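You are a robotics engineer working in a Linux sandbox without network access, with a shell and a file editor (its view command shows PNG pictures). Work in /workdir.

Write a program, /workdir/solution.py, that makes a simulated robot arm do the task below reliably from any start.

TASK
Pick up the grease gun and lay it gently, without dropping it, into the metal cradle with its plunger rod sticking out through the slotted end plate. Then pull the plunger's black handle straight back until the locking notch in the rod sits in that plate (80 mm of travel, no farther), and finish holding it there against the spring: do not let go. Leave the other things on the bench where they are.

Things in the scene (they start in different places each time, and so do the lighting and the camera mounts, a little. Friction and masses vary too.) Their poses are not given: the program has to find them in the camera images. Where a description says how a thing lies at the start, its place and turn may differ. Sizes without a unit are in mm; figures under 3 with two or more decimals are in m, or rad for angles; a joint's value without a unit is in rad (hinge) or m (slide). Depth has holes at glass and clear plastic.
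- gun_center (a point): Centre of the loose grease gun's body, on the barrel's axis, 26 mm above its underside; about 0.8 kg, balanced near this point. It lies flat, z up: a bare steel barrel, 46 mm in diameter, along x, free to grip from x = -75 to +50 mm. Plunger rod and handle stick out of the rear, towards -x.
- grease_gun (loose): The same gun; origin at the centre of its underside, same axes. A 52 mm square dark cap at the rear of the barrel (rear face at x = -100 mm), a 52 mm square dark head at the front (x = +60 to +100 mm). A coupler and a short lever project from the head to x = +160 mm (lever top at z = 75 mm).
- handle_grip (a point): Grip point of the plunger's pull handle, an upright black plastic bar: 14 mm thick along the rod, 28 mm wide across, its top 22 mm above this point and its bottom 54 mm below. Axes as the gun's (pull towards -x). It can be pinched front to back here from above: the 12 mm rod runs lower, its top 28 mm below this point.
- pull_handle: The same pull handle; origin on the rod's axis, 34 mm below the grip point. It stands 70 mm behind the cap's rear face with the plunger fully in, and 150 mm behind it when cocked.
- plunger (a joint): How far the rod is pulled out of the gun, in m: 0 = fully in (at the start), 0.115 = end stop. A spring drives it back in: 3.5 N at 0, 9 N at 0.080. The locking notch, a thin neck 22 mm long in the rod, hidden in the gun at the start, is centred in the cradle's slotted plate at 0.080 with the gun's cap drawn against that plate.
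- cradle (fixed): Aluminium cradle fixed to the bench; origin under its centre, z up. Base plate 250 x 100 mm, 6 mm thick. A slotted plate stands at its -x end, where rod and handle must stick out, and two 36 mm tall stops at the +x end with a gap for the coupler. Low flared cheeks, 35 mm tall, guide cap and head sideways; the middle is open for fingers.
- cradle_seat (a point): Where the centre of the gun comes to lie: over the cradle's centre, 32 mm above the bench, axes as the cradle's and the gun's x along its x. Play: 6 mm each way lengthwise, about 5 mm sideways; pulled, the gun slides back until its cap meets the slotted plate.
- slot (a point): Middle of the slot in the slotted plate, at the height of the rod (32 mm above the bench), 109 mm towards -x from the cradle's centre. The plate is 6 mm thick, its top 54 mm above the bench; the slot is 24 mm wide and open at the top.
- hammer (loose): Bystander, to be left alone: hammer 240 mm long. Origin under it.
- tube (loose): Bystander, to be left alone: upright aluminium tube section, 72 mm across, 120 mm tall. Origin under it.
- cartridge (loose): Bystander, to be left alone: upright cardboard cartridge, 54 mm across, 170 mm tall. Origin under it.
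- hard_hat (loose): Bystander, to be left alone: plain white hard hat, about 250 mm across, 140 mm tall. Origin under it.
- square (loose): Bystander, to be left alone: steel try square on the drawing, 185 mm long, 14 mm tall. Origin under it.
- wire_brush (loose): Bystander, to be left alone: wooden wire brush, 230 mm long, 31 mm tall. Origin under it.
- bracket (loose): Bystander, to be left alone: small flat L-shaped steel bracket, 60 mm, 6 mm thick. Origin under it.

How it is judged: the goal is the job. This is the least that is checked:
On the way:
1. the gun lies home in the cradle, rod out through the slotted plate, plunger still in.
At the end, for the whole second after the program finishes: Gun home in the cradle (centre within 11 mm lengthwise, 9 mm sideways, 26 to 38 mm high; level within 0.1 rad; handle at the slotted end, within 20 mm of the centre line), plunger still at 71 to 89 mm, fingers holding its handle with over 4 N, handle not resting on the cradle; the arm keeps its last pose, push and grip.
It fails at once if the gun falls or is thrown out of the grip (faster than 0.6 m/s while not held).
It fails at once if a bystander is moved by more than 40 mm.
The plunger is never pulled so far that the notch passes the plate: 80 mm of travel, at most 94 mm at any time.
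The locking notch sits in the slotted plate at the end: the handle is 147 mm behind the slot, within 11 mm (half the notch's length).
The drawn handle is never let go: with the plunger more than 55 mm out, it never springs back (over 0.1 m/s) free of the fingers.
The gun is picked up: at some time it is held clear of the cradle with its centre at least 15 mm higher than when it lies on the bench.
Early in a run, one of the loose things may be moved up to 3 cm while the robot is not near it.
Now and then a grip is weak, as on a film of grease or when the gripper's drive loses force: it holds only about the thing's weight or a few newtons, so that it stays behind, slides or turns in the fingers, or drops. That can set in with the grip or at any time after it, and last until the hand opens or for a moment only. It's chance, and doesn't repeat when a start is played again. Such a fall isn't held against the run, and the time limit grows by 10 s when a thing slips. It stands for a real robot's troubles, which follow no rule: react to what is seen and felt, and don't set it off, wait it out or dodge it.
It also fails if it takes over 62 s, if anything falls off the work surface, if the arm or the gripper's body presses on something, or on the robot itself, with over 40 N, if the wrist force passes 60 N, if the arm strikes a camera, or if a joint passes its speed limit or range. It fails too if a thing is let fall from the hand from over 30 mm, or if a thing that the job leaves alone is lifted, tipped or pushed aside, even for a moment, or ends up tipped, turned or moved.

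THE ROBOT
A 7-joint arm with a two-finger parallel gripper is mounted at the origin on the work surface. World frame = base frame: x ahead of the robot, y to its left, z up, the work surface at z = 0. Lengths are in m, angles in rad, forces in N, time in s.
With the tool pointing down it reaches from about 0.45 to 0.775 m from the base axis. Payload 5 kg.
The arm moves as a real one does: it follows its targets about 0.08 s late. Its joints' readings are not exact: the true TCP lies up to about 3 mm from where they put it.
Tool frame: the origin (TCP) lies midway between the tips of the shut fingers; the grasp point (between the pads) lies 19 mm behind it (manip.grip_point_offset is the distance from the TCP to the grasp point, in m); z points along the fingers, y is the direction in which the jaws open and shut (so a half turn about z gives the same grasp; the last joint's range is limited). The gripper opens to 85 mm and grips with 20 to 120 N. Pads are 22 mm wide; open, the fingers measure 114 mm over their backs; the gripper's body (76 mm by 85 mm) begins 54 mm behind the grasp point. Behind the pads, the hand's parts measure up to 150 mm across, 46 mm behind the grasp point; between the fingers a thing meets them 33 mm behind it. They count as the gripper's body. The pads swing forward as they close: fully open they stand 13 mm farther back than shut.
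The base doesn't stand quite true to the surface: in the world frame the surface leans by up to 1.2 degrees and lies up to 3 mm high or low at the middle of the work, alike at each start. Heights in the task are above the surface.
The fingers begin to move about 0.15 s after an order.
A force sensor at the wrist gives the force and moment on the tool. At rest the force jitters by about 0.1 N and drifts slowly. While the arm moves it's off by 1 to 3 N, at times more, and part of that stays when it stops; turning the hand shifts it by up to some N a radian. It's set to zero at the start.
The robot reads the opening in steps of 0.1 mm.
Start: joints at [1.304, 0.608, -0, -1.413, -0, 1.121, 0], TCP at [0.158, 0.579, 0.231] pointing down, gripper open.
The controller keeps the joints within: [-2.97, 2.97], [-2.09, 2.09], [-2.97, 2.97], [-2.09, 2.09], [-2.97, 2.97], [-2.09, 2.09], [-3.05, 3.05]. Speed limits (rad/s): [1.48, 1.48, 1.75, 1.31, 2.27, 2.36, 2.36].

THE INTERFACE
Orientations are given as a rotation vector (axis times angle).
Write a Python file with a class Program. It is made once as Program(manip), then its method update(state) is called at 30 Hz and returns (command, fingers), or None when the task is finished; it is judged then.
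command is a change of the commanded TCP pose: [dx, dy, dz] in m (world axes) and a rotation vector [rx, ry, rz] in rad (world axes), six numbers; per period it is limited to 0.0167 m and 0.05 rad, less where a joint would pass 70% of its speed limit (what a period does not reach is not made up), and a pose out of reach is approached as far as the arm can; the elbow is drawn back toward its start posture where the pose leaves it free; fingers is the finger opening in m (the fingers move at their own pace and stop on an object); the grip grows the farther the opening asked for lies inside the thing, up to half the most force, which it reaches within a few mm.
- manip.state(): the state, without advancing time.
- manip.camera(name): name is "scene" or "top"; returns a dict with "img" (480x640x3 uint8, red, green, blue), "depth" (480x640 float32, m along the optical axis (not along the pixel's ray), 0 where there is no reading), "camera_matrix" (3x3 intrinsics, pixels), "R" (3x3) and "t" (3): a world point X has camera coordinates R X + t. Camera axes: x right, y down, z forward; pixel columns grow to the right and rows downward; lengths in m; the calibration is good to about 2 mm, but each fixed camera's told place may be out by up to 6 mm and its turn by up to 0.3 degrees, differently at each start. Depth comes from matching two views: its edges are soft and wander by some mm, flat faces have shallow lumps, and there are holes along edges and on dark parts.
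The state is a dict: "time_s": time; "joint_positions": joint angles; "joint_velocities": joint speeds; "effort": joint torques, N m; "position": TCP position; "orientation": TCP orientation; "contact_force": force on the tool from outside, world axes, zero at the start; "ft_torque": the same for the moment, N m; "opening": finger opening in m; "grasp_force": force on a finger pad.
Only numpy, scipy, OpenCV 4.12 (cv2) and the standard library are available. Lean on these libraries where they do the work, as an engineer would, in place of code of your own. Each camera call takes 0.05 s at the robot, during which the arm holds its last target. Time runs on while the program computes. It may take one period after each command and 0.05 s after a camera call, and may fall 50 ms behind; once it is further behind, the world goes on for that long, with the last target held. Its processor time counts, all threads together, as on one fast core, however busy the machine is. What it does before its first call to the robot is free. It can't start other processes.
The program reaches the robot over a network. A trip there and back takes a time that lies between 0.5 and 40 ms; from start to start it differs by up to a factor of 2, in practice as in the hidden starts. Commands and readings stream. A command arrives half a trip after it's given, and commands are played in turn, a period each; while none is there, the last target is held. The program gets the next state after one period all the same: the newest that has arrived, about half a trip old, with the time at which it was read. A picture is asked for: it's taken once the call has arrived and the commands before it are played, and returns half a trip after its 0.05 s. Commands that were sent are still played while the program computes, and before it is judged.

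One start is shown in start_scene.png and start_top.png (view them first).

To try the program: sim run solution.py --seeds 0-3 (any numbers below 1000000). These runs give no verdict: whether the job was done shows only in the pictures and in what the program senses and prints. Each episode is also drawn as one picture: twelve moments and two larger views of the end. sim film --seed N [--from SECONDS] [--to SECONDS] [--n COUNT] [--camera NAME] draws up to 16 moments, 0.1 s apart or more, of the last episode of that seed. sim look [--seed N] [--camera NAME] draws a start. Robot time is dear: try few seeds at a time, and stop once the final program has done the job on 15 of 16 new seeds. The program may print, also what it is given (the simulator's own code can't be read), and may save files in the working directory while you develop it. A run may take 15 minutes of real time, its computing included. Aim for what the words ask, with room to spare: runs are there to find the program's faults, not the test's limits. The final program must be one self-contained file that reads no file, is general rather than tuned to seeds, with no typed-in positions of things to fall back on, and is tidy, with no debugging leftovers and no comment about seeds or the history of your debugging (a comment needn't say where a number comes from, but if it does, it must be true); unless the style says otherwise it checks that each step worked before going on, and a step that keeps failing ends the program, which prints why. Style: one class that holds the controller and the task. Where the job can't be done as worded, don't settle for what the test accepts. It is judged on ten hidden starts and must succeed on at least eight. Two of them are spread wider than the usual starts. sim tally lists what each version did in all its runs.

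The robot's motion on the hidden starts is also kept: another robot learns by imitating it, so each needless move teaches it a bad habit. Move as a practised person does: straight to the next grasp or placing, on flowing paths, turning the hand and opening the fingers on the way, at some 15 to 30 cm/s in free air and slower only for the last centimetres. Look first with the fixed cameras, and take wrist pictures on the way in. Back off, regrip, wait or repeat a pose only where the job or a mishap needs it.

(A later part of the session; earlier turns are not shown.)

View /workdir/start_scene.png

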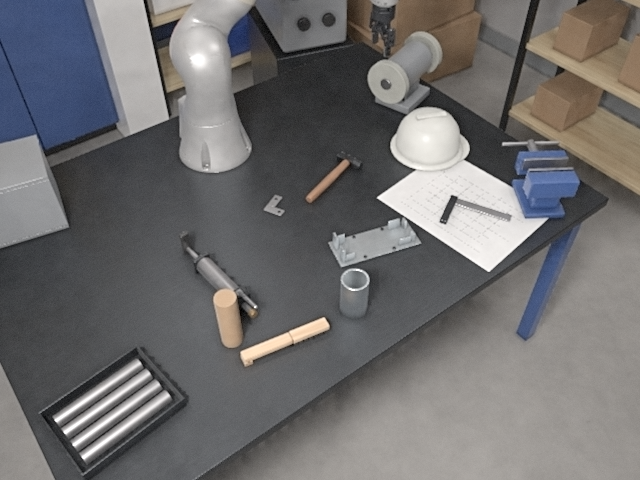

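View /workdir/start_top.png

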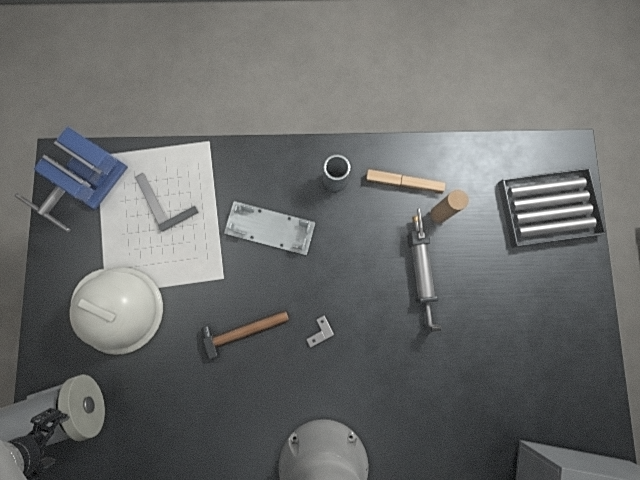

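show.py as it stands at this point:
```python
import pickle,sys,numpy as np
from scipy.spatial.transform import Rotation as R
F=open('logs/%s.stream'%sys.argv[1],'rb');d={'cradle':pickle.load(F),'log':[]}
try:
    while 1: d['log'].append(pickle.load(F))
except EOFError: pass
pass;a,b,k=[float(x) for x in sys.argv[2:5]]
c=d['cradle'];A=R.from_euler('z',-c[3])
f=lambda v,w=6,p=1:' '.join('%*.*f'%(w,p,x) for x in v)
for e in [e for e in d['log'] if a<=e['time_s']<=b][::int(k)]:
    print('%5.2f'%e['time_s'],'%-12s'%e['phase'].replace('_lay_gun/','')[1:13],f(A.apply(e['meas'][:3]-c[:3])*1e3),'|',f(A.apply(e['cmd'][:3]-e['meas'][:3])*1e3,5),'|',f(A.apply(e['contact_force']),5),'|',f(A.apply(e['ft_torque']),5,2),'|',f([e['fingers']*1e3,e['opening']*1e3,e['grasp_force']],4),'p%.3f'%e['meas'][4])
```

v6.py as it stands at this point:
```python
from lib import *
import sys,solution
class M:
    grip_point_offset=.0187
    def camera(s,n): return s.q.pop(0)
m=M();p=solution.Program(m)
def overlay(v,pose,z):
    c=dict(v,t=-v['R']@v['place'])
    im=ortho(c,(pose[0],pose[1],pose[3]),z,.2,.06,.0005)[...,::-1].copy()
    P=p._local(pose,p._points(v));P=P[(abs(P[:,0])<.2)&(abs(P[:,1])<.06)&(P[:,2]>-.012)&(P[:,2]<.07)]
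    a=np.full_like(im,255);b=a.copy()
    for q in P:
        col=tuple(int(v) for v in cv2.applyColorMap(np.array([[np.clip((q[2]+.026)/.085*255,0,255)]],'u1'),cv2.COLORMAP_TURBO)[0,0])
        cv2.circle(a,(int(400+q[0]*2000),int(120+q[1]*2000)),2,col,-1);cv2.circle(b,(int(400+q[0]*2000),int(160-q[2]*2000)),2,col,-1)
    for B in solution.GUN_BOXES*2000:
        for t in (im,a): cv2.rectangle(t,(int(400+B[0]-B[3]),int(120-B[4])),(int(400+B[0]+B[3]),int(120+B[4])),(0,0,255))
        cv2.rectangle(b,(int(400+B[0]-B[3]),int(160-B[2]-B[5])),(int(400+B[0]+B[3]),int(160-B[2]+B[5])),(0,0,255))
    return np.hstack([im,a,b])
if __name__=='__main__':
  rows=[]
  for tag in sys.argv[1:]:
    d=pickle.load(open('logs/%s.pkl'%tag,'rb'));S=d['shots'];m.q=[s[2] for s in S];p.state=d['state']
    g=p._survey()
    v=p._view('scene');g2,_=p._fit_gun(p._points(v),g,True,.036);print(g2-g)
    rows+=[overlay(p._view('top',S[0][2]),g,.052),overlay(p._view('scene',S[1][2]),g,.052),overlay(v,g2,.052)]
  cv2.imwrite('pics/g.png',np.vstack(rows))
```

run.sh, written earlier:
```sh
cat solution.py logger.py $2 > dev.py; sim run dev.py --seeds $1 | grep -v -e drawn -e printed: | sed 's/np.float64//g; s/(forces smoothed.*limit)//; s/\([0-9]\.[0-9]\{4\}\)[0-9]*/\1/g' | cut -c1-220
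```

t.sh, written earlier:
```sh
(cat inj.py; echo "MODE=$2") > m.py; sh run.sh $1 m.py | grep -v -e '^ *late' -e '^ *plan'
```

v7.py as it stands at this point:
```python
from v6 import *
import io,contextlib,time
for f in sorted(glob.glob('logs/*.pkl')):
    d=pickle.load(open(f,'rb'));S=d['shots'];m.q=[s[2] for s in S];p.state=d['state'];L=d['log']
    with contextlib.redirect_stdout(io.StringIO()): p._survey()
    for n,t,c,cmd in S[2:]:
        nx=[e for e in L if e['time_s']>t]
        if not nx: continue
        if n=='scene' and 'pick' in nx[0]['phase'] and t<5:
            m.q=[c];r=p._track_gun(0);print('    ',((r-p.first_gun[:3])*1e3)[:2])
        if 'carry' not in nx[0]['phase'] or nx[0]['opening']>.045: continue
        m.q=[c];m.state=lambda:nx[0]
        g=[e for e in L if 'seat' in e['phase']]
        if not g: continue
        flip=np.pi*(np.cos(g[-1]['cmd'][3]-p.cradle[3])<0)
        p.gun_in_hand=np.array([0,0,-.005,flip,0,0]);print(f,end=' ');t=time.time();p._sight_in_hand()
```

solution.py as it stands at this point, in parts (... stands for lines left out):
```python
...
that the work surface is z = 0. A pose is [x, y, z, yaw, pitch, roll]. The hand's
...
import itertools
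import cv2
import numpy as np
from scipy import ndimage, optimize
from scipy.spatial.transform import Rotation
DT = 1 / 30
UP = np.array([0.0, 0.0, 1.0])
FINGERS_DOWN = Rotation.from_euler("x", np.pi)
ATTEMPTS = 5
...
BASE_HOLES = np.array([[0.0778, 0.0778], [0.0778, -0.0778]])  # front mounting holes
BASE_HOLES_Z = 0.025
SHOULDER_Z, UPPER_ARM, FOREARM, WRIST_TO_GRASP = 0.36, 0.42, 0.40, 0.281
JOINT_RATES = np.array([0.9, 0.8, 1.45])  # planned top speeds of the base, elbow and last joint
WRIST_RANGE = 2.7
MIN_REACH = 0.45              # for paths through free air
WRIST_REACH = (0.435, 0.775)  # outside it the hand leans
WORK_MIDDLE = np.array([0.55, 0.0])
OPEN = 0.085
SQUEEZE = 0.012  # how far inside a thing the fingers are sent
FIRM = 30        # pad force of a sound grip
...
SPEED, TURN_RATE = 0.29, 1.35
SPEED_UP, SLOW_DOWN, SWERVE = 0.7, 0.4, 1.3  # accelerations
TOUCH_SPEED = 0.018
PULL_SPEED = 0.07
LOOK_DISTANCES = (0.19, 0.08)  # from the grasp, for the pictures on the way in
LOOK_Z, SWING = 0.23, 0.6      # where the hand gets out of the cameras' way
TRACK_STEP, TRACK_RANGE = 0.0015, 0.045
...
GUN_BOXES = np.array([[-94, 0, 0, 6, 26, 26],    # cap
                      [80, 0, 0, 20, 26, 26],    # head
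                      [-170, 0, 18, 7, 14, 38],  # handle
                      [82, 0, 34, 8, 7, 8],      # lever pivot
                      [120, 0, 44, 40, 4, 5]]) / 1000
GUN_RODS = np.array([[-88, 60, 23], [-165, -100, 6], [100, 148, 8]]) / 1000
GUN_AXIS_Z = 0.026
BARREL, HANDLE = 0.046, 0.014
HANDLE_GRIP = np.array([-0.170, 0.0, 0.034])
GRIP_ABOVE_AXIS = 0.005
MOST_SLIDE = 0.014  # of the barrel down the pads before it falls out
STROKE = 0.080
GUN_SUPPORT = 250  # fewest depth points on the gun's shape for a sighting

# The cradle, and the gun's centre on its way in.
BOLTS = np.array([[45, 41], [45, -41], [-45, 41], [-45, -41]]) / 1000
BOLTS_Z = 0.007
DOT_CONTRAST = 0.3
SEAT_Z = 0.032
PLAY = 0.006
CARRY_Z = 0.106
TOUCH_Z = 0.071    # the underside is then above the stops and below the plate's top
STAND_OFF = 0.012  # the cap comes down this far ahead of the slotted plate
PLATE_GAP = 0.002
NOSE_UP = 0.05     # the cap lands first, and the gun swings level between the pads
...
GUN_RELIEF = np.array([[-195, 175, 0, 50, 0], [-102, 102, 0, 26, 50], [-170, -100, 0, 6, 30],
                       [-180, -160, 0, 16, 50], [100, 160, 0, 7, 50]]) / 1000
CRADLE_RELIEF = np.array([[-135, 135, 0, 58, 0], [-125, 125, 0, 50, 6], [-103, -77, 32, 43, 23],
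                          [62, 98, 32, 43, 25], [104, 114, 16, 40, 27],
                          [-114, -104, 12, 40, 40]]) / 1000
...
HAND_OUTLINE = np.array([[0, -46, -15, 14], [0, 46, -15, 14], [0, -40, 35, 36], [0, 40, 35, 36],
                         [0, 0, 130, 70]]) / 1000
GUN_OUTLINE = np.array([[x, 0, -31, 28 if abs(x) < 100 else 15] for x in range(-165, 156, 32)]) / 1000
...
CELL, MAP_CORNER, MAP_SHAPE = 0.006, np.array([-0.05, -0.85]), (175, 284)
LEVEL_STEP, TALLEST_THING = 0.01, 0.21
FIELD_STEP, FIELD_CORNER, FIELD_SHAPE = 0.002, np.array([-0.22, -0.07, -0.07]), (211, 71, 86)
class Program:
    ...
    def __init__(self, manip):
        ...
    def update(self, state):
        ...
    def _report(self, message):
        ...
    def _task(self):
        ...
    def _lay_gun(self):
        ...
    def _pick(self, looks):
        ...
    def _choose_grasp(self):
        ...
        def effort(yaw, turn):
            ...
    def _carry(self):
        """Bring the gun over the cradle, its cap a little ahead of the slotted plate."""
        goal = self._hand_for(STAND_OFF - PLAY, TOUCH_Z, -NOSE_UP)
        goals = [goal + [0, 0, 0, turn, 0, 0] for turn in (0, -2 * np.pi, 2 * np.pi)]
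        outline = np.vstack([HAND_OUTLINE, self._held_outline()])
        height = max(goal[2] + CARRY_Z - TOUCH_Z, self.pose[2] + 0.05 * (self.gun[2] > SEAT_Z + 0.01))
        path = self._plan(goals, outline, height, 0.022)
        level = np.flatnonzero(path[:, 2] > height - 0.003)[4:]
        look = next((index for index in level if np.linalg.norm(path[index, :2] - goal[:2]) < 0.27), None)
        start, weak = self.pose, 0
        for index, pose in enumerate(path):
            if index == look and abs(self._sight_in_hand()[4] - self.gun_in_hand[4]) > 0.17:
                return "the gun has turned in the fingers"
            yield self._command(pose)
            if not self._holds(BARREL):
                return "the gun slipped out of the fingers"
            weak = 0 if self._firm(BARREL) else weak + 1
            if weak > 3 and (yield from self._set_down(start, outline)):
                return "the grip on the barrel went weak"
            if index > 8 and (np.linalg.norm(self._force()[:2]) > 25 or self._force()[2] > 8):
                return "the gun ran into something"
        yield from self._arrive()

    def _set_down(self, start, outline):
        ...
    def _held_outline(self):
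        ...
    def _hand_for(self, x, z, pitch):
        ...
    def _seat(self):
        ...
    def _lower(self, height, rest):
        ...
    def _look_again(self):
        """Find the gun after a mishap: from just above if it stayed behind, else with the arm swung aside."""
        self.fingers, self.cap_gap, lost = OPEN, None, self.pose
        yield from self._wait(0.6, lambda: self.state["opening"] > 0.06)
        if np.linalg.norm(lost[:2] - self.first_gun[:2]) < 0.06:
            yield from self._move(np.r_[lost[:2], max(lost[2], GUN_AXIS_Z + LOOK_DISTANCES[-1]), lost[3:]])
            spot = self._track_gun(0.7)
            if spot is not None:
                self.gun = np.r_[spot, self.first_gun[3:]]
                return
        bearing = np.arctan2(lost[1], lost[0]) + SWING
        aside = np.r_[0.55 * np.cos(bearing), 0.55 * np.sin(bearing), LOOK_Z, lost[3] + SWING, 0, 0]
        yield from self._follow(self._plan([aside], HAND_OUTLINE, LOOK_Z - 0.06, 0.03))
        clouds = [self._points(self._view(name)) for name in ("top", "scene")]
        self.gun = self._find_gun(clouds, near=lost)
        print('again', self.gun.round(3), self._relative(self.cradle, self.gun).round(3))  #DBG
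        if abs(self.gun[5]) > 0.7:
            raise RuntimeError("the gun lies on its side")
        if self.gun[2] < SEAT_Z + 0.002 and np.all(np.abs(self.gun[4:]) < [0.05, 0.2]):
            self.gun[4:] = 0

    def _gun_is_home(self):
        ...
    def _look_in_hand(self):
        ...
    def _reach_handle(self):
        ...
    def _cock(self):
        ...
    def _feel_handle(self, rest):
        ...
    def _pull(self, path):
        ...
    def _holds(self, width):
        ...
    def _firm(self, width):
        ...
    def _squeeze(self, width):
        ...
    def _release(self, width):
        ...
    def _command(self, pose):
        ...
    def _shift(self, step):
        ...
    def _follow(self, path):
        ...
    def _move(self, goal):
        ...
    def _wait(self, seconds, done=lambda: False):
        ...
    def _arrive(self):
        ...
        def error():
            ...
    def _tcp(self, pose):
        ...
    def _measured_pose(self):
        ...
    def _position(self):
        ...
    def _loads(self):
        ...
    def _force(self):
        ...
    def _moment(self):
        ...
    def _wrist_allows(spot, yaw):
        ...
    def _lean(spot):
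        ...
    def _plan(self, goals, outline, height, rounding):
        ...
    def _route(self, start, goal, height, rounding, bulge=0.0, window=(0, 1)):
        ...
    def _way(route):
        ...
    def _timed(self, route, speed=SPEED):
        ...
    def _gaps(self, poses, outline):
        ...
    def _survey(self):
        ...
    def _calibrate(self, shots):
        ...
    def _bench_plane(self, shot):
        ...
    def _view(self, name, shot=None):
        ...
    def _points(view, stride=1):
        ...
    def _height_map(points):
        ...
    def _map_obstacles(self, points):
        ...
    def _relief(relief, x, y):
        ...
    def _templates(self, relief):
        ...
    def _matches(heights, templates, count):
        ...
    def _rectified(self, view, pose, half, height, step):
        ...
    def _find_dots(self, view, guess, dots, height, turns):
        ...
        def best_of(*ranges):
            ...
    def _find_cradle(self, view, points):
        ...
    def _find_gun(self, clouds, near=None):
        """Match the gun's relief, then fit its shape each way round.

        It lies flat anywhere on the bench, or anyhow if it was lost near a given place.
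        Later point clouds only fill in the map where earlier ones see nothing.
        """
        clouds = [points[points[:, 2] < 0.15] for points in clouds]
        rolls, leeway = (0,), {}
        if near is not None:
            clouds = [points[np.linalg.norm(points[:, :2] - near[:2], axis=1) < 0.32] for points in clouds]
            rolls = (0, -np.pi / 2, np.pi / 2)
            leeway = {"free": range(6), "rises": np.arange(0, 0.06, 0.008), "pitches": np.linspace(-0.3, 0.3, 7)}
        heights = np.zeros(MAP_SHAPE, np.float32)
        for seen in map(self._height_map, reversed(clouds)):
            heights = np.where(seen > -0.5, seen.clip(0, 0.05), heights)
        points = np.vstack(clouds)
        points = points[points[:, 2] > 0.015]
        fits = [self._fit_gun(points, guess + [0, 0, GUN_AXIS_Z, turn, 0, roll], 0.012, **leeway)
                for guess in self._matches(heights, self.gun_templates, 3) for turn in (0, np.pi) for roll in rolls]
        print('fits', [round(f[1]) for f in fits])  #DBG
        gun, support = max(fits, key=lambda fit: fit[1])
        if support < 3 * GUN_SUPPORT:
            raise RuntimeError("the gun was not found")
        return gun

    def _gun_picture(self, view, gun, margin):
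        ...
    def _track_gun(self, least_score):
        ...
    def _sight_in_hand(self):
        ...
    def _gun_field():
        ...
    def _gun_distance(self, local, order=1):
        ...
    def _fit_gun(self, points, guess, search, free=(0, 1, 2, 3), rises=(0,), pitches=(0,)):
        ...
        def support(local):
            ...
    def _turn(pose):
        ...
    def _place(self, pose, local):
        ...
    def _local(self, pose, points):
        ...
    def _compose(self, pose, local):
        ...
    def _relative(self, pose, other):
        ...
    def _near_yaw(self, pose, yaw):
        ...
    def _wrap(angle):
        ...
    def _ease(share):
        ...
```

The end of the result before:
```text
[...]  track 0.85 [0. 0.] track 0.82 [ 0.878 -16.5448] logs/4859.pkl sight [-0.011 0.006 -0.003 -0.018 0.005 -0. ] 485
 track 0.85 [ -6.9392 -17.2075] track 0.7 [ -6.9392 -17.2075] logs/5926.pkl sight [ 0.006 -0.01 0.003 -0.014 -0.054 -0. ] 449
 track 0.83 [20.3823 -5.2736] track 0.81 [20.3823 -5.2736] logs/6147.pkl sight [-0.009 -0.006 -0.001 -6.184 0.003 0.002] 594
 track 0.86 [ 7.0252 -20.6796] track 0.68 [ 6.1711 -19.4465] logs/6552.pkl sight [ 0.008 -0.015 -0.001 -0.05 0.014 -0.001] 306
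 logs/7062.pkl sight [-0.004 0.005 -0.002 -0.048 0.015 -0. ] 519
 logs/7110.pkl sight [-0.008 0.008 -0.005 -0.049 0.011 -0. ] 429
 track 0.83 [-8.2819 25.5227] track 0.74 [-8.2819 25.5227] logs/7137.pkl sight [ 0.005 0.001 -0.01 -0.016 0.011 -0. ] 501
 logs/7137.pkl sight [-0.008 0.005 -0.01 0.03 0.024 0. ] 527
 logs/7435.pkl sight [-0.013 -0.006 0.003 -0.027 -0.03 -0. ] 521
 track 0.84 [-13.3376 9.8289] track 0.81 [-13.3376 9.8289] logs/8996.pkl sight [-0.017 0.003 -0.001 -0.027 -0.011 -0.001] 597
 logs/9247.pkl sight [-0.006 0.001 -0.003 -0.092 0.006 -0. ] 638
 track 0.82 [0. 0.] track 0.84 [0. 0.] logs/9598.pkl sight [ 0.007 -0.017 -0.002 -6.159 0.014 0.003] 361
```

```bash
cd /workdir; sed -i 's/self._track_gun(0.7)/self._track_gun(0.6)/' solution.py; sed -i "s/'^ \*late'/'^ *late' -e '^ *track' -e '^ *cradle'/" t.sh
(cat inj.py; cat <<'E'
MODE=('carry', lambda s: s.pose[2]>.09, .0456, .22, True)
_cg=_Base._choose_grasp
def cg(s):
    h=_cg(s)
    if not s.done:
        h[:3]=s._place(h,[.022,0,0]); s.gun_in_hand[0]-=.022
    return h
Program._choose_grasp=cg
E
) > m2.py; sh run.sh 16-17 m2.py | grep -v -e '^ *late' -e '^ *plan' -e track
sh t.sh 15 "('carry', lambda s: dist(s)<.01 and s.pose[2]<.085, .048, .3, True)"
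sh t.sh 18 "('lower', lambda s: s.pose[2]<.065, .048, .3, True)"
```

```text
seed 16: ran (20.48 s, 0.78 s of it while the program computed)
  peaks : {'wrist_N': 23.99, 'joint_speed': 0.54}
    fits [1357, 1084, 520, 550, 472, 561]
    cradle [0.58  0.206 0.    1.466] gun [ 0.394 -0.249  0.025  3.003] scene [4.4 3.6] 0.41
    LOG 5926
    INJECT 5.35
    5.9 s: the grip on the barrel went weak
    sight [-1.000e-03 -1.000e-03  2.000e-03 -6.248e+00  2.390e-01  0.000e+00] 204
    inhand [0. 0. 0. 0. 0. 0.]
    sight [ 7.000e-03 -4.000e-03 -4.000e-03 -6.279e+00  3.020e-01  0.000e+00] 281
    7.3 s: the gun has turned in the fingers
    sight [ 0.002  0.005 -0.004 -0.034  0.313 -0.001] 300
    inhand [ 0.002  0.005 -0.004 -0.034  0.313 -0.001]
    sight [ 1.000e-03  1.000e-03 -4.000e-03 -6.279e+00  2.000e-03  0.000e+00] 310
    touch -0.0206
    seat 0.0098 -0.0001
    11.6 s: the gun came to rest at an unexpected height
    fits [2180, 2039, 2087, 1878, 1927, 1873, 705, 704, 794, 771, 782, 782, 807, 762, 751, 657, 659, 724]
    again [0.576 0.201 0.03  1.457 0.007 0.06 ] [-0.006  0.003  0.03  -0.01   0.007  0.06 ]
    end [0.2 0.7 0.1] q4 -1.6834
    19.2 s: holding the drawn plunger against 10.1 N
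seed 17: ran (21.52 s, 0.75 s of it while the program computed)
  peaks : {'wrist_N': 21.03, 'joint_speed': 0.6}
    fits [1314, 1053, 514, 536, 541, 536]
    cradle [0.649 0.113 0.    1.485] gun [ 0.435 -0.288  0.025  1.533] scene [0.1 1. ] 0.33
    LOG 4142
    INJECT 5.525
    6.1 s: the grip on the barrel went weak
    sight [ 0.002  0.001 -0.009 -0.022 -0.311 -0.   ] 541
    inhand [ 0.002  0.001 -0.009 -0.022 -0.311 -0.   ]
    sight [-0.009  0.008 -0.009  0.005 -0.036 -0.   ] 527
    touch 0.0244
    seat 0.0068 4.3056e-05
    12.0 s: the gun came to rest at an unexpected height
    fits [2335, 2139, 2245, 1989, 1993, 1968, 1402, 1286, 1728, 1320, 1311, 1283, 546, 546, 546, 559, 559, 559]
    again [0.646 0.107 0.03  1.475 0.003 0.039] [-0.006  0.003  0.03  -0.01   0.003  0.039]
    end [0.1 0.8 0. ] q4 -1.3720
    20.2 s: holding the drawn plunger against 8.9 N
2 run
seed 15: ran (17.92 s, 0.99 s of it while the program computed)
  peaks : {'wrist_N': 19.01, 'joint_speed': 0.59}
    fits [1313, 1018, 485, 507, 530, 476]
    LOG 9598
    sight [ 0.004 -0.005 -0.002 -0.018  0.001 -0.   ] 414
    INJECT 8.225
    8.8 s: the gun slipped out of the fingers
    fits [2110, 2024, 2013, 1846, 1861, 1810, 749, 745, 748, 725, 726, 725, 1252, 1251, 1250, 1186, 1239, 1226]
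    again [ 0.552  0.239  0.03   1.262 -0.026  0.002] [ 0.003 -0.002  0.03  -0.017 -0.026  0.002]
    end [0.2 0.6 0.1] q4 -1.9183
    16.6 s: holding the drawn plunger against 9.2 N
1 run
seed 18: ran (20.62 s, 0.94 s of it while the program computed)
  peaks : {'wrist_N': 17.07, 'joint_speed': 0.58}
    fits [1280, 1017, 490, 485, 537, 552]
    LOG 0885
    sight [-7.000e-03 -9.000e-03  3.000e-03 -6.207e+00 -4.700e-02  2.000e-03] 451
    touch -0.0015
    INJECT 10.45
    seat 0.0183 0.0001
    10.8 s: the gun does not go down into the cradle
    fits [2198, 2139, 2087, 2003, 1968, 1980, 720, 715, 721, 693, 695, 702, 779, 779, 819, 735, 731, 781]
    again [ 0.522  0.136  0.031  1.272 -0.007 -0.165] [ 0.002 -0.001  0.031 -0.026 -0.007 -0.165]
    end [0.1 0.6 0. ] q4 -1.9572
    19.3 s: holding the drawn plunger against 9.2 N
1 run
```

```bash
cd /workdir; python3 - <<'E'
s=open('solution.py').read()
def rep(a,b):
    global s
    assert s.count(a)==1,a
    s=s.replace(a,b)
rep("GUN_SUPPORT = 250  # fewest depth points on the gun's shape for a sighting","PART_SEEN, WHOLE_SEEN = 160, 800  # fewest depth points on the gun's shape for a sighting")
rep("support < 3 * GUN_SUPPORT","support < WHOLE_SEEN")
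s=s.replace("GUN_SUPPORT","PART_SEEN")
rep("self.pose[2] + 0.05 * (self.gun[2] > SEAT_Z + 0.01))","self.gun[2] + 0.055)")
open('solution.py','w').write(s)
E
sh t.sh 10 "('carry', lambda s: dist(s)<.045, .048, .3, True)"
sh t.sh 14 "('carry', lambda s: dist(s)<.11, .048, .3, True)"
sh t.sh 19 "('carry', lambda s: dist(s)<.2, .048, .3, True)"
```

```text
seed 10: stopped at 8.85 s: the force at the wrist passed 60 N (8.85 s, 0.27 s of it while the program computed)
  peaks : {'wrist_N': 60.3, 'joint_speed': 0.47}
    fits [1296, 1036, 540, 535, 500, 518]
    LOG 6552
    sight [ 0.005 -0.014  0.006 -0.     0.104 -0.   ] 338
    INJECT 8.225
    8.8 s: the gun slipped out of the fingers
1 run
seed 14: ran (12.52 s, 0.89 s of it while the program computed)
  peaks : {'wrist_N': 17.28, 'joint_speed': 0.59}
    fits [1265, 1052, 582, 583, 557, 535]
    LOG 6147
    sight [-8.000e-03 -2.000e-03 -1.000e-03 -6.203e+00 -1.600e-02  2.000e-03] 612
    INJECT 7.525
    8.1 s: the gun slipped out of the fingers
    fits [2128, 2338, 2245, 1853, 1890, 1895, 580, 580, 580, 548, 548, 547, 524, 518, 528, 661, 655, 639]
    again [ 0.567  0.078  0.025  1.452 -0.002 -1.629] [-0.014  0.117  0.025 -0.373 -0.002 -1.629]
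    10.6 s: stopping: the gun lies on its side
1 run
seed 19: ran (12.46 s, 0.91 s of it while the program computed)
  peaks : {'wrist_N': 20.06, 'joint_speed': 0.53}
    fits [1427, 1146, 497, 533, 518, 510]
    LOG 2932
    sight [ 7.000e-03 -9.000e-03  3.000e-03 -6.247e+00 -3.700e-02  1.000e-03] 465
    INJECT 7.6917
    8.3 s: the gun slipped out of the fingers
    fits [2092, 2153, 2388, 1849, 1846, 1815, 1192, 1280, 1289, 1256, 1243, 1273, 798, 691, 697, 1080, 867, 1077]
    again [ 0.598  0.146  0.024  1.673 -0.005  1.625] [-0.064 -0.146  0.024  0.378 -0.005  1.625]
    10.5 s: stopping: the gun lies on its side
1 run
```

```bash
cd /workdir; python3 show.py 6552 8.2 9 1 | cut -c1-125; sh run.sh 20-31 | grep -v -e '^ *late' -e '^ *plan' -e track -e fits -e '^ *end' -e sight -e cradle\ | tr '\n' ' ' | sed 's/seed /\nseed /g; s/  */ /g; s/s of it while the program computed//g'
```

```text
 8.22 carry         -64.3   10.5  110.8 |  21.2  -2.8   0.2 |   0.2   2.7  -7.0 |  0.06  0.13  0.00 | 34.0 44.3 62.2 p-0.043
 8.26 carry         -58.4    9.8  110.8 |  20.9  -2.9   0.2 |   0.6   1.3  -5.9 |  0.05  0.13  0.04 | 34.0 44.3 60.0 p-0.044
 8.29 carry         -52.7    9.1  110.8 |  20.7  -3.0   0.1 |   0.6   0.9  -6.7 |  0.05  0.11  0.02 | 34.0 44.3 60.0 p-0.045
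 8.32 carry         -47.1    8.4  110.8 |  20.9  -3.1  -0.2 |   0.3   1.4  -6.7 |  0.04  0.12  0.00 | 34.0 44.3 60.0 p-0.046
 8.36 carry         -41.6    7.6  110.7 |  21.3  -3.3  -0.7 |   0.5   1.2  -6.5 |  0.03  0.15  0.02 | 34.0 44.3 60.0 p-0.047
 8.39 carry         -36.0    6.8  110.6 |  21.6  -3.4  -1.7 |   0.9   1.7  -7.4 |  0.05  0.18  0.03 | 34.0 44.3 60.0 p-0.047
 8.43 carry         -30.3    5.9  110.4 |  21.3  -3.4  -3.4 |  -0.9   0.5   1.0 | -0.01  0.08 -0.00 | 34.0 47.2 60.0 p-0.048
 8.46 carry         -24.5    4.9  110.1 |  20.0  -3.1  -5.9 |  -0.6  -0.3   0.3 | -0.00  0.06  0.00 | 34.0 48.0 60.0 p-0.049
 8.49 carry         -18.6    3.9  109.4 |  17.6  -2.7  -8.7 |  -0.2  -1.0   1.2 |  0.00  0.03 -0.01 | 34.0 48.0 60.0 p-0.049
 8.53 carry         -13.2    3.0  107.9 |  14.3  -2.2 -11.2 |  -0.2  -0.5   1.0 | -0.01  0.01 -0.00 | 34.0 48.0 60.0 p-0.050
 8.56 carry          -8.1    2.2  105.7 |  10.8  -1.6 -12.9 |   1.1   0.4   1.1 |  0.00 -0.02  0.00 | 34.0 48.0  0.0 p-0.050
 8.59 carry          -4.0    1.5  102.8 |   7.7  -1.1 -13.5 |   1.3   0.4   2.6 | -0.02 -0.04 -0.00 | 34.0 48.0  0.0 p-0.050
 8.62 carry          -0.9    1.1   99.3 |   5.2  -0.8 -13.2 |   1.7   0.2   1.9 | -0.00 -0.03 -0.01 | 34.0 48.0  0.0 p-0.051
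 8.66 carry           1.3    0.8   95.6 |   3.5  -0.6 -12.2 |   0.7   0.4   1.0 | -0.00 -0.01 -0.01 | 34.0 48.0  0.0 p-0.050
 8.69 carry           2.8    0.6   92.0 |   2.4  -0.5 -10.9 |   0.9   0.7  -0.0 | -0.00  0.01 -0.01 | 34.0 48.0  0.0 p-0.050
 8.72 carry           3.7    0.4   88.6 |   1.6  -0.4  -9.4 |   0.4   0.2  -1.0 |  0.00  0.04  0.01 | 34.0 44.5  0.0 p-0.050
 8.76 look_again/_    4.4    0.3   85.6 |   1.0  -0.2  -6.4 |  -3.6  -3.0  12.6 | -1.55  0.71 -0.10 | 85.0 39.7  7.9 p-0.050
 8.79 look_again/_    5.2   -0.6   83.7 |   0.2   0.7  -4.5 |   4.6 -27.0   6.4 | -4.74 -0.60 -0.13 | 85.0 35.2  8.3 p-0.051
 8.82 look_again/_    5.6   -0.5   81.9 |  -0.3   0.6  -2.7 |  -4.1   6.2  68.0 |  1.26  0.42  0.07 | 85.0 34.6 40.0 p-0.051

seed 20: ran (18.89 s, 0.41 ) peaks : {'wrist_N': 16.03, 'joint_speed': 0.59} LOG 7283 touch -0.0042 seat 0.0014 -1.3823e-05 handle 0.0 0.0026 17.6 s: holding the drawn plunger against 8.6 N 
seed 21: ran (16.92 s, 0.28 ) peaks : {'wrist_N': 15.2, 'joint_speed': 0.5} LOG 0308 touch -0.0036 seat -0.0016 0.0001 handle 5.5511e-17 0.0026 15.6 s: holding the drawn plunger against 9.2 N 
seed 22: ran (17.71 s, 0.47 ) peaks : {'wrist_N': 14.7, 'joint_speed': 0.54} LOG 2942 touch -0.0008 seat -0.0008 -1.5305e-06 handle -0.0013 0.0025 16.4 s: holding the drawn plunger against 9.3 N 
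seed 23: ran (16.41 s, 0.33 ) peaks : {'wrist_N': 20.66, 'joint_speed': 0.55} LOG 4216 touch 0.0039 seat -0.0001 0.0001 handle 5.5511e-17 0.0024 15.1 s: holding the drawn plunger against 9.6 N 
seed 24: ran (17.45 s, 0.4 ) peaks : {'wrist_N': 15.73, 'joint_speed': 0.42} LOG 7317 touch -0.0026 seat -0.0002 -5.2499e-06 handle 0.0003 0.0024 16.1 s: holding the drawn plunger against 9.3 N 
seed 25: ran (20.53 s, 0.46 ) peaks : {'wrist_N': 10.89, 'joint_speed': 0.58} LOG 0837 touch -0.0080 seat -0.0019 -0.0015 handle -5.5511e-17 0.0026 19.2 s: holding the drawn plunger against 9.0 N 
seed 26: ran (16.44 s, 0.38 ) peaks : {'wrist_N': 21.27, 'joint_speed': 0.43} LOG 9458 touch 0.0034 seat -0.0010 4.2599e-05 handle -5.5511e-17 0.0025 15.1 s: holding the drawn plunger against 8.9 N 
seed 27: ran (16.7 s, 0.42 ) peaks : {'wrist_N': 18.72, 'joint_speed': 0.44} LOG 5175 touch 0.0014 seat 0.0001 -0.0001 handle -0.0023 0.0025 15.4 s: holding the drawn plunger against 9.9 N 
seed 28: ran (18.25 s, 0.41 ) peaks : {'wrist_N': 15.3, 'joint_speed': 0.45} LOG 0476 touch 0.0186 seat -0.0014 -3.3100e-05 handle -5.5511e-17 0.0027 16.9 s: holding the drawn plunger against 8.7 N 
seed 29: ran (17.27 s, 0.41 ) peaks : {'wrist_N': 16.82, 'joint_speed': 0.41} LOG 0748 touch 0.0009 seat -0.0013 7.1117e-05 handle -0.0023 0.0024 16.0 s: holding the drawn plunger against 8.6 N 
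seed 30: ran (18.19 s, 0.43 ) peaks : {'wrist_N': 18.46, 'joint_speed': 0.54} LOG 3463 touch -0.0031 seat 0.0003 -3.5081e-05 handle -0.0043 0.0024 16.9 s: holding the drawn plunger against 9.9 N 
seed 31: ran (18.57 s, 0.57 ) peaks : {'wrist_N': 19.76, 'joint_speed': 0.59} LOG 7855 touch -0.0024 seat -0.0009 8.5482e-06 handle -5.5511e-17 0.0027 17.3 s: holding the drawn plunger against 9.3 N 12 run
```

```bash
cd /workdir; python3 - <<'E'
import pickle,glob,numpy as np,os
for f in sorted(glob.glob('logs/*.pkl'),key=os.path.getmtime)[-12:]:
    L=pickle.load(open(f,'rb'))['log']
    c=[e for e in L if 'carry' in e['phase'] or ('seat' in e['phase'] and e['fingers']<.04)][3:]
    h=[e for e in L if 'pull' in e['phase']][2:]
    ph={}
    for e in L: k=e['phase'].replace('_lay_gun/','').split('/')[0];ph[k]=ph.get(k,0)+1/30
    print(f,'%.1f %.1f'%(min(e['grasp_force'] for e in c),min([e['grasp_force'] for e in h]or[0])),np.abs([e['joint_positions'] for e in L]).max(0)[[3,6]].round(2),{k:round(v,1) for k,v in ph.items()})
E
python3 show.py 0837 9 14.5 5 | cut -c1-125; ls -t pics | grep _28 | head -1
```

```bash
cd /workdir; cat > v10.py <<'E'
from v6 import *
d=pickle.load(open('logs/0476.pkl','rb'));S=d['shots'];m.q=[s[2] for s in S];p.state=d['state']
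p._survey();g0=p.gun
for k in (2,3): print((p._track_gun(0)-g0[:3])*1e3)
h=[e for e in d['log'] if 'squeeze' in e['phase']][0]['cmd'];print(p._local(g0,h[:3]))
p._choose_grasp();print(p.gun_in_hand)
v=p._view('top',S[0][2])
cv2.imwrite('pics/g.png',np.vstack([overlay(v,g0,.052),overlay(p._view('scene',S[3][2]),np.r_[h[:2],g0[2:]],.052)]))
E
python3 v10.py; python3 show.py 0476 3.6 5.6 3 | cut -c1-125
```

View /workdir/pics/g.png

```text
logs/2942.pkl 62.2 58.3 [1.97 1.42] {'_pick': 4.4, '_carry': 3.1, '_seat': 3.6, '_reach_handle': 2.3, '_cock': 2.3, '': 0.0}
logs/4216.pkl 62.3 58.3 [1.97 1.95] {'_pick': 4.3, '_carry': 2.3, '_seat': 3.3, '_reach_handle': 2.3, '_cock': 2.2, '': 0.0}
logs/0308.pkl 62.1 58.3 [1.87 1.2 ] {'_pick': 4.4, '_carry': 2.4, '_seat': 3.6, '_reach_handle': 2.3, '_cock': 2.3, '': 0.0}
logs/7283.pkl 62.1 58.3 [1.9  1.89] {'_pick': 5.3, '_carry': 3.5, '_seat': 3.4, '_reach_handle': 2.3, '_cock': 2.3, '': 0.0}
logs/7317.pkl 62.1 58.3 [1.82 1.71] {'_pick': 4.8, '_carry': 2.6, '_seat': 3.5, '_reach_handle': 2.3, '_cock': 2.2, '': 0.0}
logs/9458.pkl 62.2 58.3 [1.92 2.57] {'_pick': 4.4, '_carry': 2.4, '_seat': 3.2, '_reach_handle': 2.3, '_cock': 2.2, '': 0.0}
logs/5175.pkl 61.9 58.3 [1.94 1.92] {'_pick': 4.2, '_carry': 2.3, '_seat': 3.5, '_reach_handle': 2.3, '_cock': 2.3, '': 0.0}
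logs/0837.pkl 62.2 58.3 [1.82 1.39] {'_pick': 5.1, '_carry': 4.0, '_seat': 4.7, '_reach_handle': 2.3, '_cock': 2.3, '': 0.0}
logs/0476.pkl 62.0 58.3 [1.9  1.39] {'_pick': 4.8, '_carry': 2.9, '_seat': 3.9, '_reach_handle': 2.3, '_cock': 2.3, '': 0.0}
logs/0748.pkl 62.3 58.3 [1.96 2.27] {'_pick': 4.6, '_carry': 2.7, '_seat': 3.4, '_reach_handle': 2.3, '_cock': 2.3, '': 0.0}
logs/7855.pkl 62.3 58.3 [1.97 1.78] {'_pick': 4.7, '_carry': 3.4, '_seat': 3.7, '_reach_handle': 2.3, '_cock': 2.3, '': 0.0}
logs/3463.pkl 62.1 58.3 [1.94 1.85] {'_pick': 4.8, '_carry': 3.2, '_seat': 3.6, '_reach_handle': 2.3, '_cock': 2.3, '': 0.0}
 9.02 carry         -10.7    1.2  235.9 |  14.1  -1.0 -16.2 |   4.9  -0.4  -6.4 | -0.02 -0.23  0.02 | 34.0 44.3 62.4 p-0.050
 9.18 carry           4.8   -0.0  207.0 |   0.9   0.0 -34.8 |   1.9   0.6  -6.1 | -0.03  0.02  0.01 | 34.0 44.3 62.4 p-0.050
 9.35 carry           5.7    0.2  160.4 |   0.0  -0.2 -29.0 |   0.8  -0.5  -9.7 | -0.02  0.19 -0.01 | 34.0 44.3 62.4 p-0.050
 9.52 carry           5.7    0.3  122.7 |   0.1  -0.3 -20.7 |   0.7   0.1 -10.5 | -0.00  0.20  0.00 | 34.0 44.3 62.4 p-0.050
 9.68 carry           5.6    0.3   96.0 |   0.1  -0.3 -12.6 |   0.2   0.9  -8.7 | -0.02  0.21  0.01 | 34.0 44.3 62.4 p-0.050
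 9.85 carry           5.6    0.4   80.4 |   0.1  -0.4  -4.4 |   0.0   0.6  -9.8 | -0.00  0.20 -0.02 | 34.0 44.3 62.4 p-0.050
10.02 seat            5.5    0.4   75.7 |  -1.2  -0.4   0.3 |   0.7   0.2  -8.3 | -0.01  0.18 -0.01 | 34.0 44.3 62.4 p-0.050
10.18 seat            3.4    0.3   75.6 |  -2.1  -0.3   0.4 |   0.3   0.1  -8.2 | -0.02  0.20  0.01 | 34.0 44.3 62.4 p-0.050
10.35 seat            0.4    0.3   75.6 |  -2.1  -0.3   0.3 |   0.5  -0.1  -8.0 | -0.02  0.20  0.00 | 34.0 44.3 62.4 p-0.050
10.52 seat           -2.6    0.3   75.6 |  -2.1  -0.3   0.3 |  -0.0   0.5  -8.2 | -0.01  0.20 -0.01 | 34.0 44.3 62.4 p-0.050
10.68 seat           -5.6    0.3   75.6 |  -2.1  -0.3   0.3 |   0.2   0.6  -8.3 | -0.02  0.20 -0.00 | 34.0 44.3 62.4 p-0.050
10.85 seat           -8.6    0.3   75.6 |  -2.1  -0.3   0.3 |   0.1   0.1  -7.1 | -0.03  0.20  0.01 | 34.0 44.3 62.4 p-0.050
11.02 seat          -11.6    0.3   75.7 |  -2.1  -0.3   0.3 |  -0.1   0.4  -7.9 | -0.02  0.20 -0.01 | 34.0 44.3 62.4 p-0.050
11.18 seat/_lower   -14.2    0.3   75.7 |   2.7  -0.2  -0.8 |  11.0   1.1  -5.5 |  0.17 -2.07 -0.01 | 34.0 44.3 62.5 p-0.050
11.35 seat/_lower   -11.6    0.2   72.4 |   0.1  -0.2  -5.7 |   0.9   0.2  -7.6 | -0.02  0.13 -0.00 | 34.0 44.3 62.4 p-0.050
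11.52 seat/_lower   -11.6    0.3   64.3 |   0.1  -0.3  -5.7 |  -0.2  -1.4  -6.8 | -0.27  0.21  0.12 | 34.0 44.3 62.4 p-0.050
11.68 seat/_lower   -11.6   -0.0   56.4 |   0.1  -0.3  -3.8 |   0.3  -2.5  -7.5 | -0.48  0.24  0.21 | 34.0 44.3 62.4 p-0.050
11.85 seat/_lower   -11.6   -0.2   51.9 |   0.1  -0.2  -2.0 |   0.2  -0.6  -7.3 | -0.25  0.22  0.10 | 34.0 44.3 62.4 p-0.050
12.02 seat/_lower   -11.5   -0.2   48.9 |   0.1  -0.2  -1.4 |  -0.1  -0.9  -7.8 | -0.27  0.21  0.11 | 34.0 44.3 62.4 p-0.050
12.18 seat/_lower   -11.5   -0.2   46.6 |   0.1  -0.2  -1.5 |   0.5  -1.5  -7.8 | -0.29  0.21  0.11 | 34.0 44.3 62.4 p-0.050
12.35 seat/_lower   -11.5   -0.3   44.5 |   0.1  -0.1  -0.4 |  -0.4  -2.5  -7.6 | -0.61  0.27  0.21 | 34.0 44.3 62.5 p-0.050
12.52 seat/_lower   -11.5   -0.5   43.8 |   0.1  -0.2  -0.3 |  -0.0  -2.0  -6.8 | -0.53  0.28  0.17 | 34.0 44.3 62.5 p-0.050
12.68 seat/_lower   -11.5   -0.7   43.1 |   0.1  -0.1  -0.4 |   0.0  -2.1  -7.1 | -0.52  0.27  0.17 | 34.0 44.3 62.5 p-0.050
12.85 seat/_lower   -11.5   -0.8   42.3 |   0.1  -0.2  -0.3 |  -0.2  -2.4  -6.8 | -0.52  0.27  0.18 | 34.0 44.3 62.5 p-0.050
13.02 seat/_lower   -11.5   -1.0   41.6 |   0.1  -0.1  -0.4 |  -0.1  -1.9  -7.3 | -0.46  0.25  0.16 | 34.0 44.3 62.5 p-0.050
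13.18 seat/_lower   -11.5   -1.1   40.8 |   0.1  -0.2  -0.3 |   0.1  -2.4  -7.2 | -0.59  0.27  0.20 | 34.0 44.3 62.5 p-0.050
13.35 seat/_lower   -11.5   -1.3   40.1 |   0.1  -0.2  -0.3 |  -0.2  -2.1  -7.1 | -0.49  0.27  0.16 | 34.0 44.3 62.5 p-0.050
13.52 seat/_lower   -11.4   -1.4   39.4 |   0.0  -0.1  -1.2 |   0.4  -1.5  -6.0 | -0.40  0.23  0.12 | 34.0 44.3 62.5 p-0.050
13.68 seat/_lower   -11.4   -1.5   37.8 |   0.0  -0.0  -0.4 |   0.8  -1.1  -3.8 | -0.39  0.34  0.11 | 34.0 44.3 62.8 p-0.050
13.85 seat/_lower   -11.4   -1.5   37.1 |  -0.0  -0.0  -0.4 |   1.2  -0.6  -2.7 | -0.33  0.43  0.08 | 34.0 44.3 62.9 p-0.050
14.02 seat/_lower   -11.4   -1.5   36.5 |  -0.0   0.0  -0.4 |   1.1  -0.2  -1.8 | -0.31  0.47  0.06 | 34.0 44.3 63.0 p-0.050
14.18 seat/_lower   -11.3   -1.6   35.8 |  -0.0   0.0  -0.5 |   1.7  -0.2  -0.8 | -0.27  0.54  0.06 | 34.0 44.3 63.2 p-0.050
14.35 seat/_lower   -11.3   -1.6   35.2 |  -0.1   0.1  -0.5 |   0.4  -0.1  -1.5 | -0.29  0.67  0.12 | 34.0 44.3 63.0 p-0.050
film_59_28.png
```

```text
fits [1298, 1034, 481, 502, 539, 493]
cradle [0.666 0.174 0.    1.279] gun [ 0.578 -0.375  0.025  0.759] scene [4.7 1.7] 0.4
track 0.82
[-18.7551  13.2192   0.    ]
track 0.82
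[-18.7551  13.2192   0.    ]
[0.0155 0.0225 0.005 ]
[-0.02   0.    -0.005  0.     0.     0.   ]
 3.60 pick/_follow -317.1   31.6  155.0 | -30.4 -18.4  -4.4 |   1.1   0.8  -0.2 | -0.01  0.01  0.00 | 85.0 85.0  0.0 p0.001
 3.70 pick/_follow -341.6   16.6  151.4 | -30.7 -17.9  -4.4 |  -0.1   1.3   0.1 | -0.02 -0.00 -0.00 | 85.0 85.0  0.0 p0.000
 3.80 pick/_follow -366.4    2.0  147.9 | -31.0 -17.4  -4.4 |   0.9  -0.8   0.7 | -0.00 -0.01 -0.01 | 85.0 85.0  0.0 p0.000
 3.97 pick/_follow -397.9  -15.3  143.4 | -24.7 -13.1  -3.5 |   2.9   3.3   0.9 |  0.14 -0.22  0.01 | 85.0 85.0  0.0 p0.000
 4.07 pick/_follow -416.6  -25.8  140.7 | -30.4 -13.1  -4.4 |  -0.2   0.5   0.7 | -0.01 -0.03 -0.00 | 85.0 85.0  0.0 p-0.000
 4.17 pick/_follow -441.2  -36.7  137.2 | -30.0 -10.6  -4.7 |  -0.4  -0.4   0.0 | -0.03  0.01 -0.00 | 85.0 85.0  0.0 p0.000
 4.27 pick/_follow -465.5  -45.4  133.4 | -29.5  -8.9  -6.8 |  -0.6   0.6  -0.2 | -0.02 -0.00 -0.00 | 85.0 85.0  0.0 p0.000
 4.37 pick/_follow -489.4  -52.9  128.1 | -24.5  -6.4 -13.6 |  -1.5  -0.1   0.6 | -0.01  0.02 -0.01 | 85.0 85.0  0.0 p-0.000
 4.53 pick/_follow -514.1  -59.0  114.1 |  -8.8  -1.9 -19.5 |   1.0   1.1   3.9 |  0.01 -0.08 -0.01 | 85.0 85.0  0.0 p0.000
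 4.63 pick/_follow -521.2  -61.0   99.5 |  -4.5  -0.6 -25.4 |  -1.8   0.8   1.3 | -0.02  0.06 -0.01 | 85.0 85.0  0.0 p-0.000
 4.73 pick/_follow -525.2  -61.5   78.9 |  -1.3  -0.5 -21.6 |  -0.6   1.2   0.2 |  0.00  0.02 -0.01 | 85.0 85.0  0.0 p0.000
 4.83 pick/_follow -526.3  -61.8   61.1 |  -0.3  -0.3 -16.7 |  -0.7  -1.1   0.3 | -0.01  0.01  0.01 | 85.0 85.0  0.0 p0.000
 4.93 pick/_follow -526.6  -62.0   47.4 |  -0.1  -0.1 -11.8 |   0.3   0.7  -1.3 | -0.02  0.00 -0.01 | 85.0 85.0  0.0 p0.000
 5.03 pick/_follow -526.7  -62.0   37.6 |  -0.1  -0.1  -6.6 |  -0.4   0.1  -0.9 |  0.00 -0.01 -0.00 | 34.0 85.0  0.0 p0.000
 5.13 pick/_squeez -526.8  -62.0   31.9 |  -0.0  -0.1  -2.1 |  -0.8   0.8  -0.6 | -0.01  0.00 -0.00 | 34.0 85.0  0.0 p0.000
 5.23 pick/_squeez -526.8  -62.0   29.9 |  -0.0  -0.1  -0.1 |   0.2   0.2   0.2 | -0.01  0.00  0.00 | 34.0 81.6  0.0 p0.000
 5.33 pick/_squeez -526.8  -62.1   29.8 |  -0.0  -0.0   0.0 |   0.0   0.1   0.4 | -0.01  0.01  0.00 | 34.0 68.2  0.0 p0.000
 5.43 pick/_squeez -526.8  -62.1   29.8 |   0.0  -0.0   0.0 |  -0.0   0.2   0.5 | -0.01  0.00 -0.00 | 34.0 53.7  0.0 p-0.000
 5.53 carry        -526.9  -62.5   30.3 |   0.1   0.4   2.2 |  -0.1   1.8  11.3 |  0.27 -0.01 -0.01 | 34.0 44.3 59.9 p-0.000
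```

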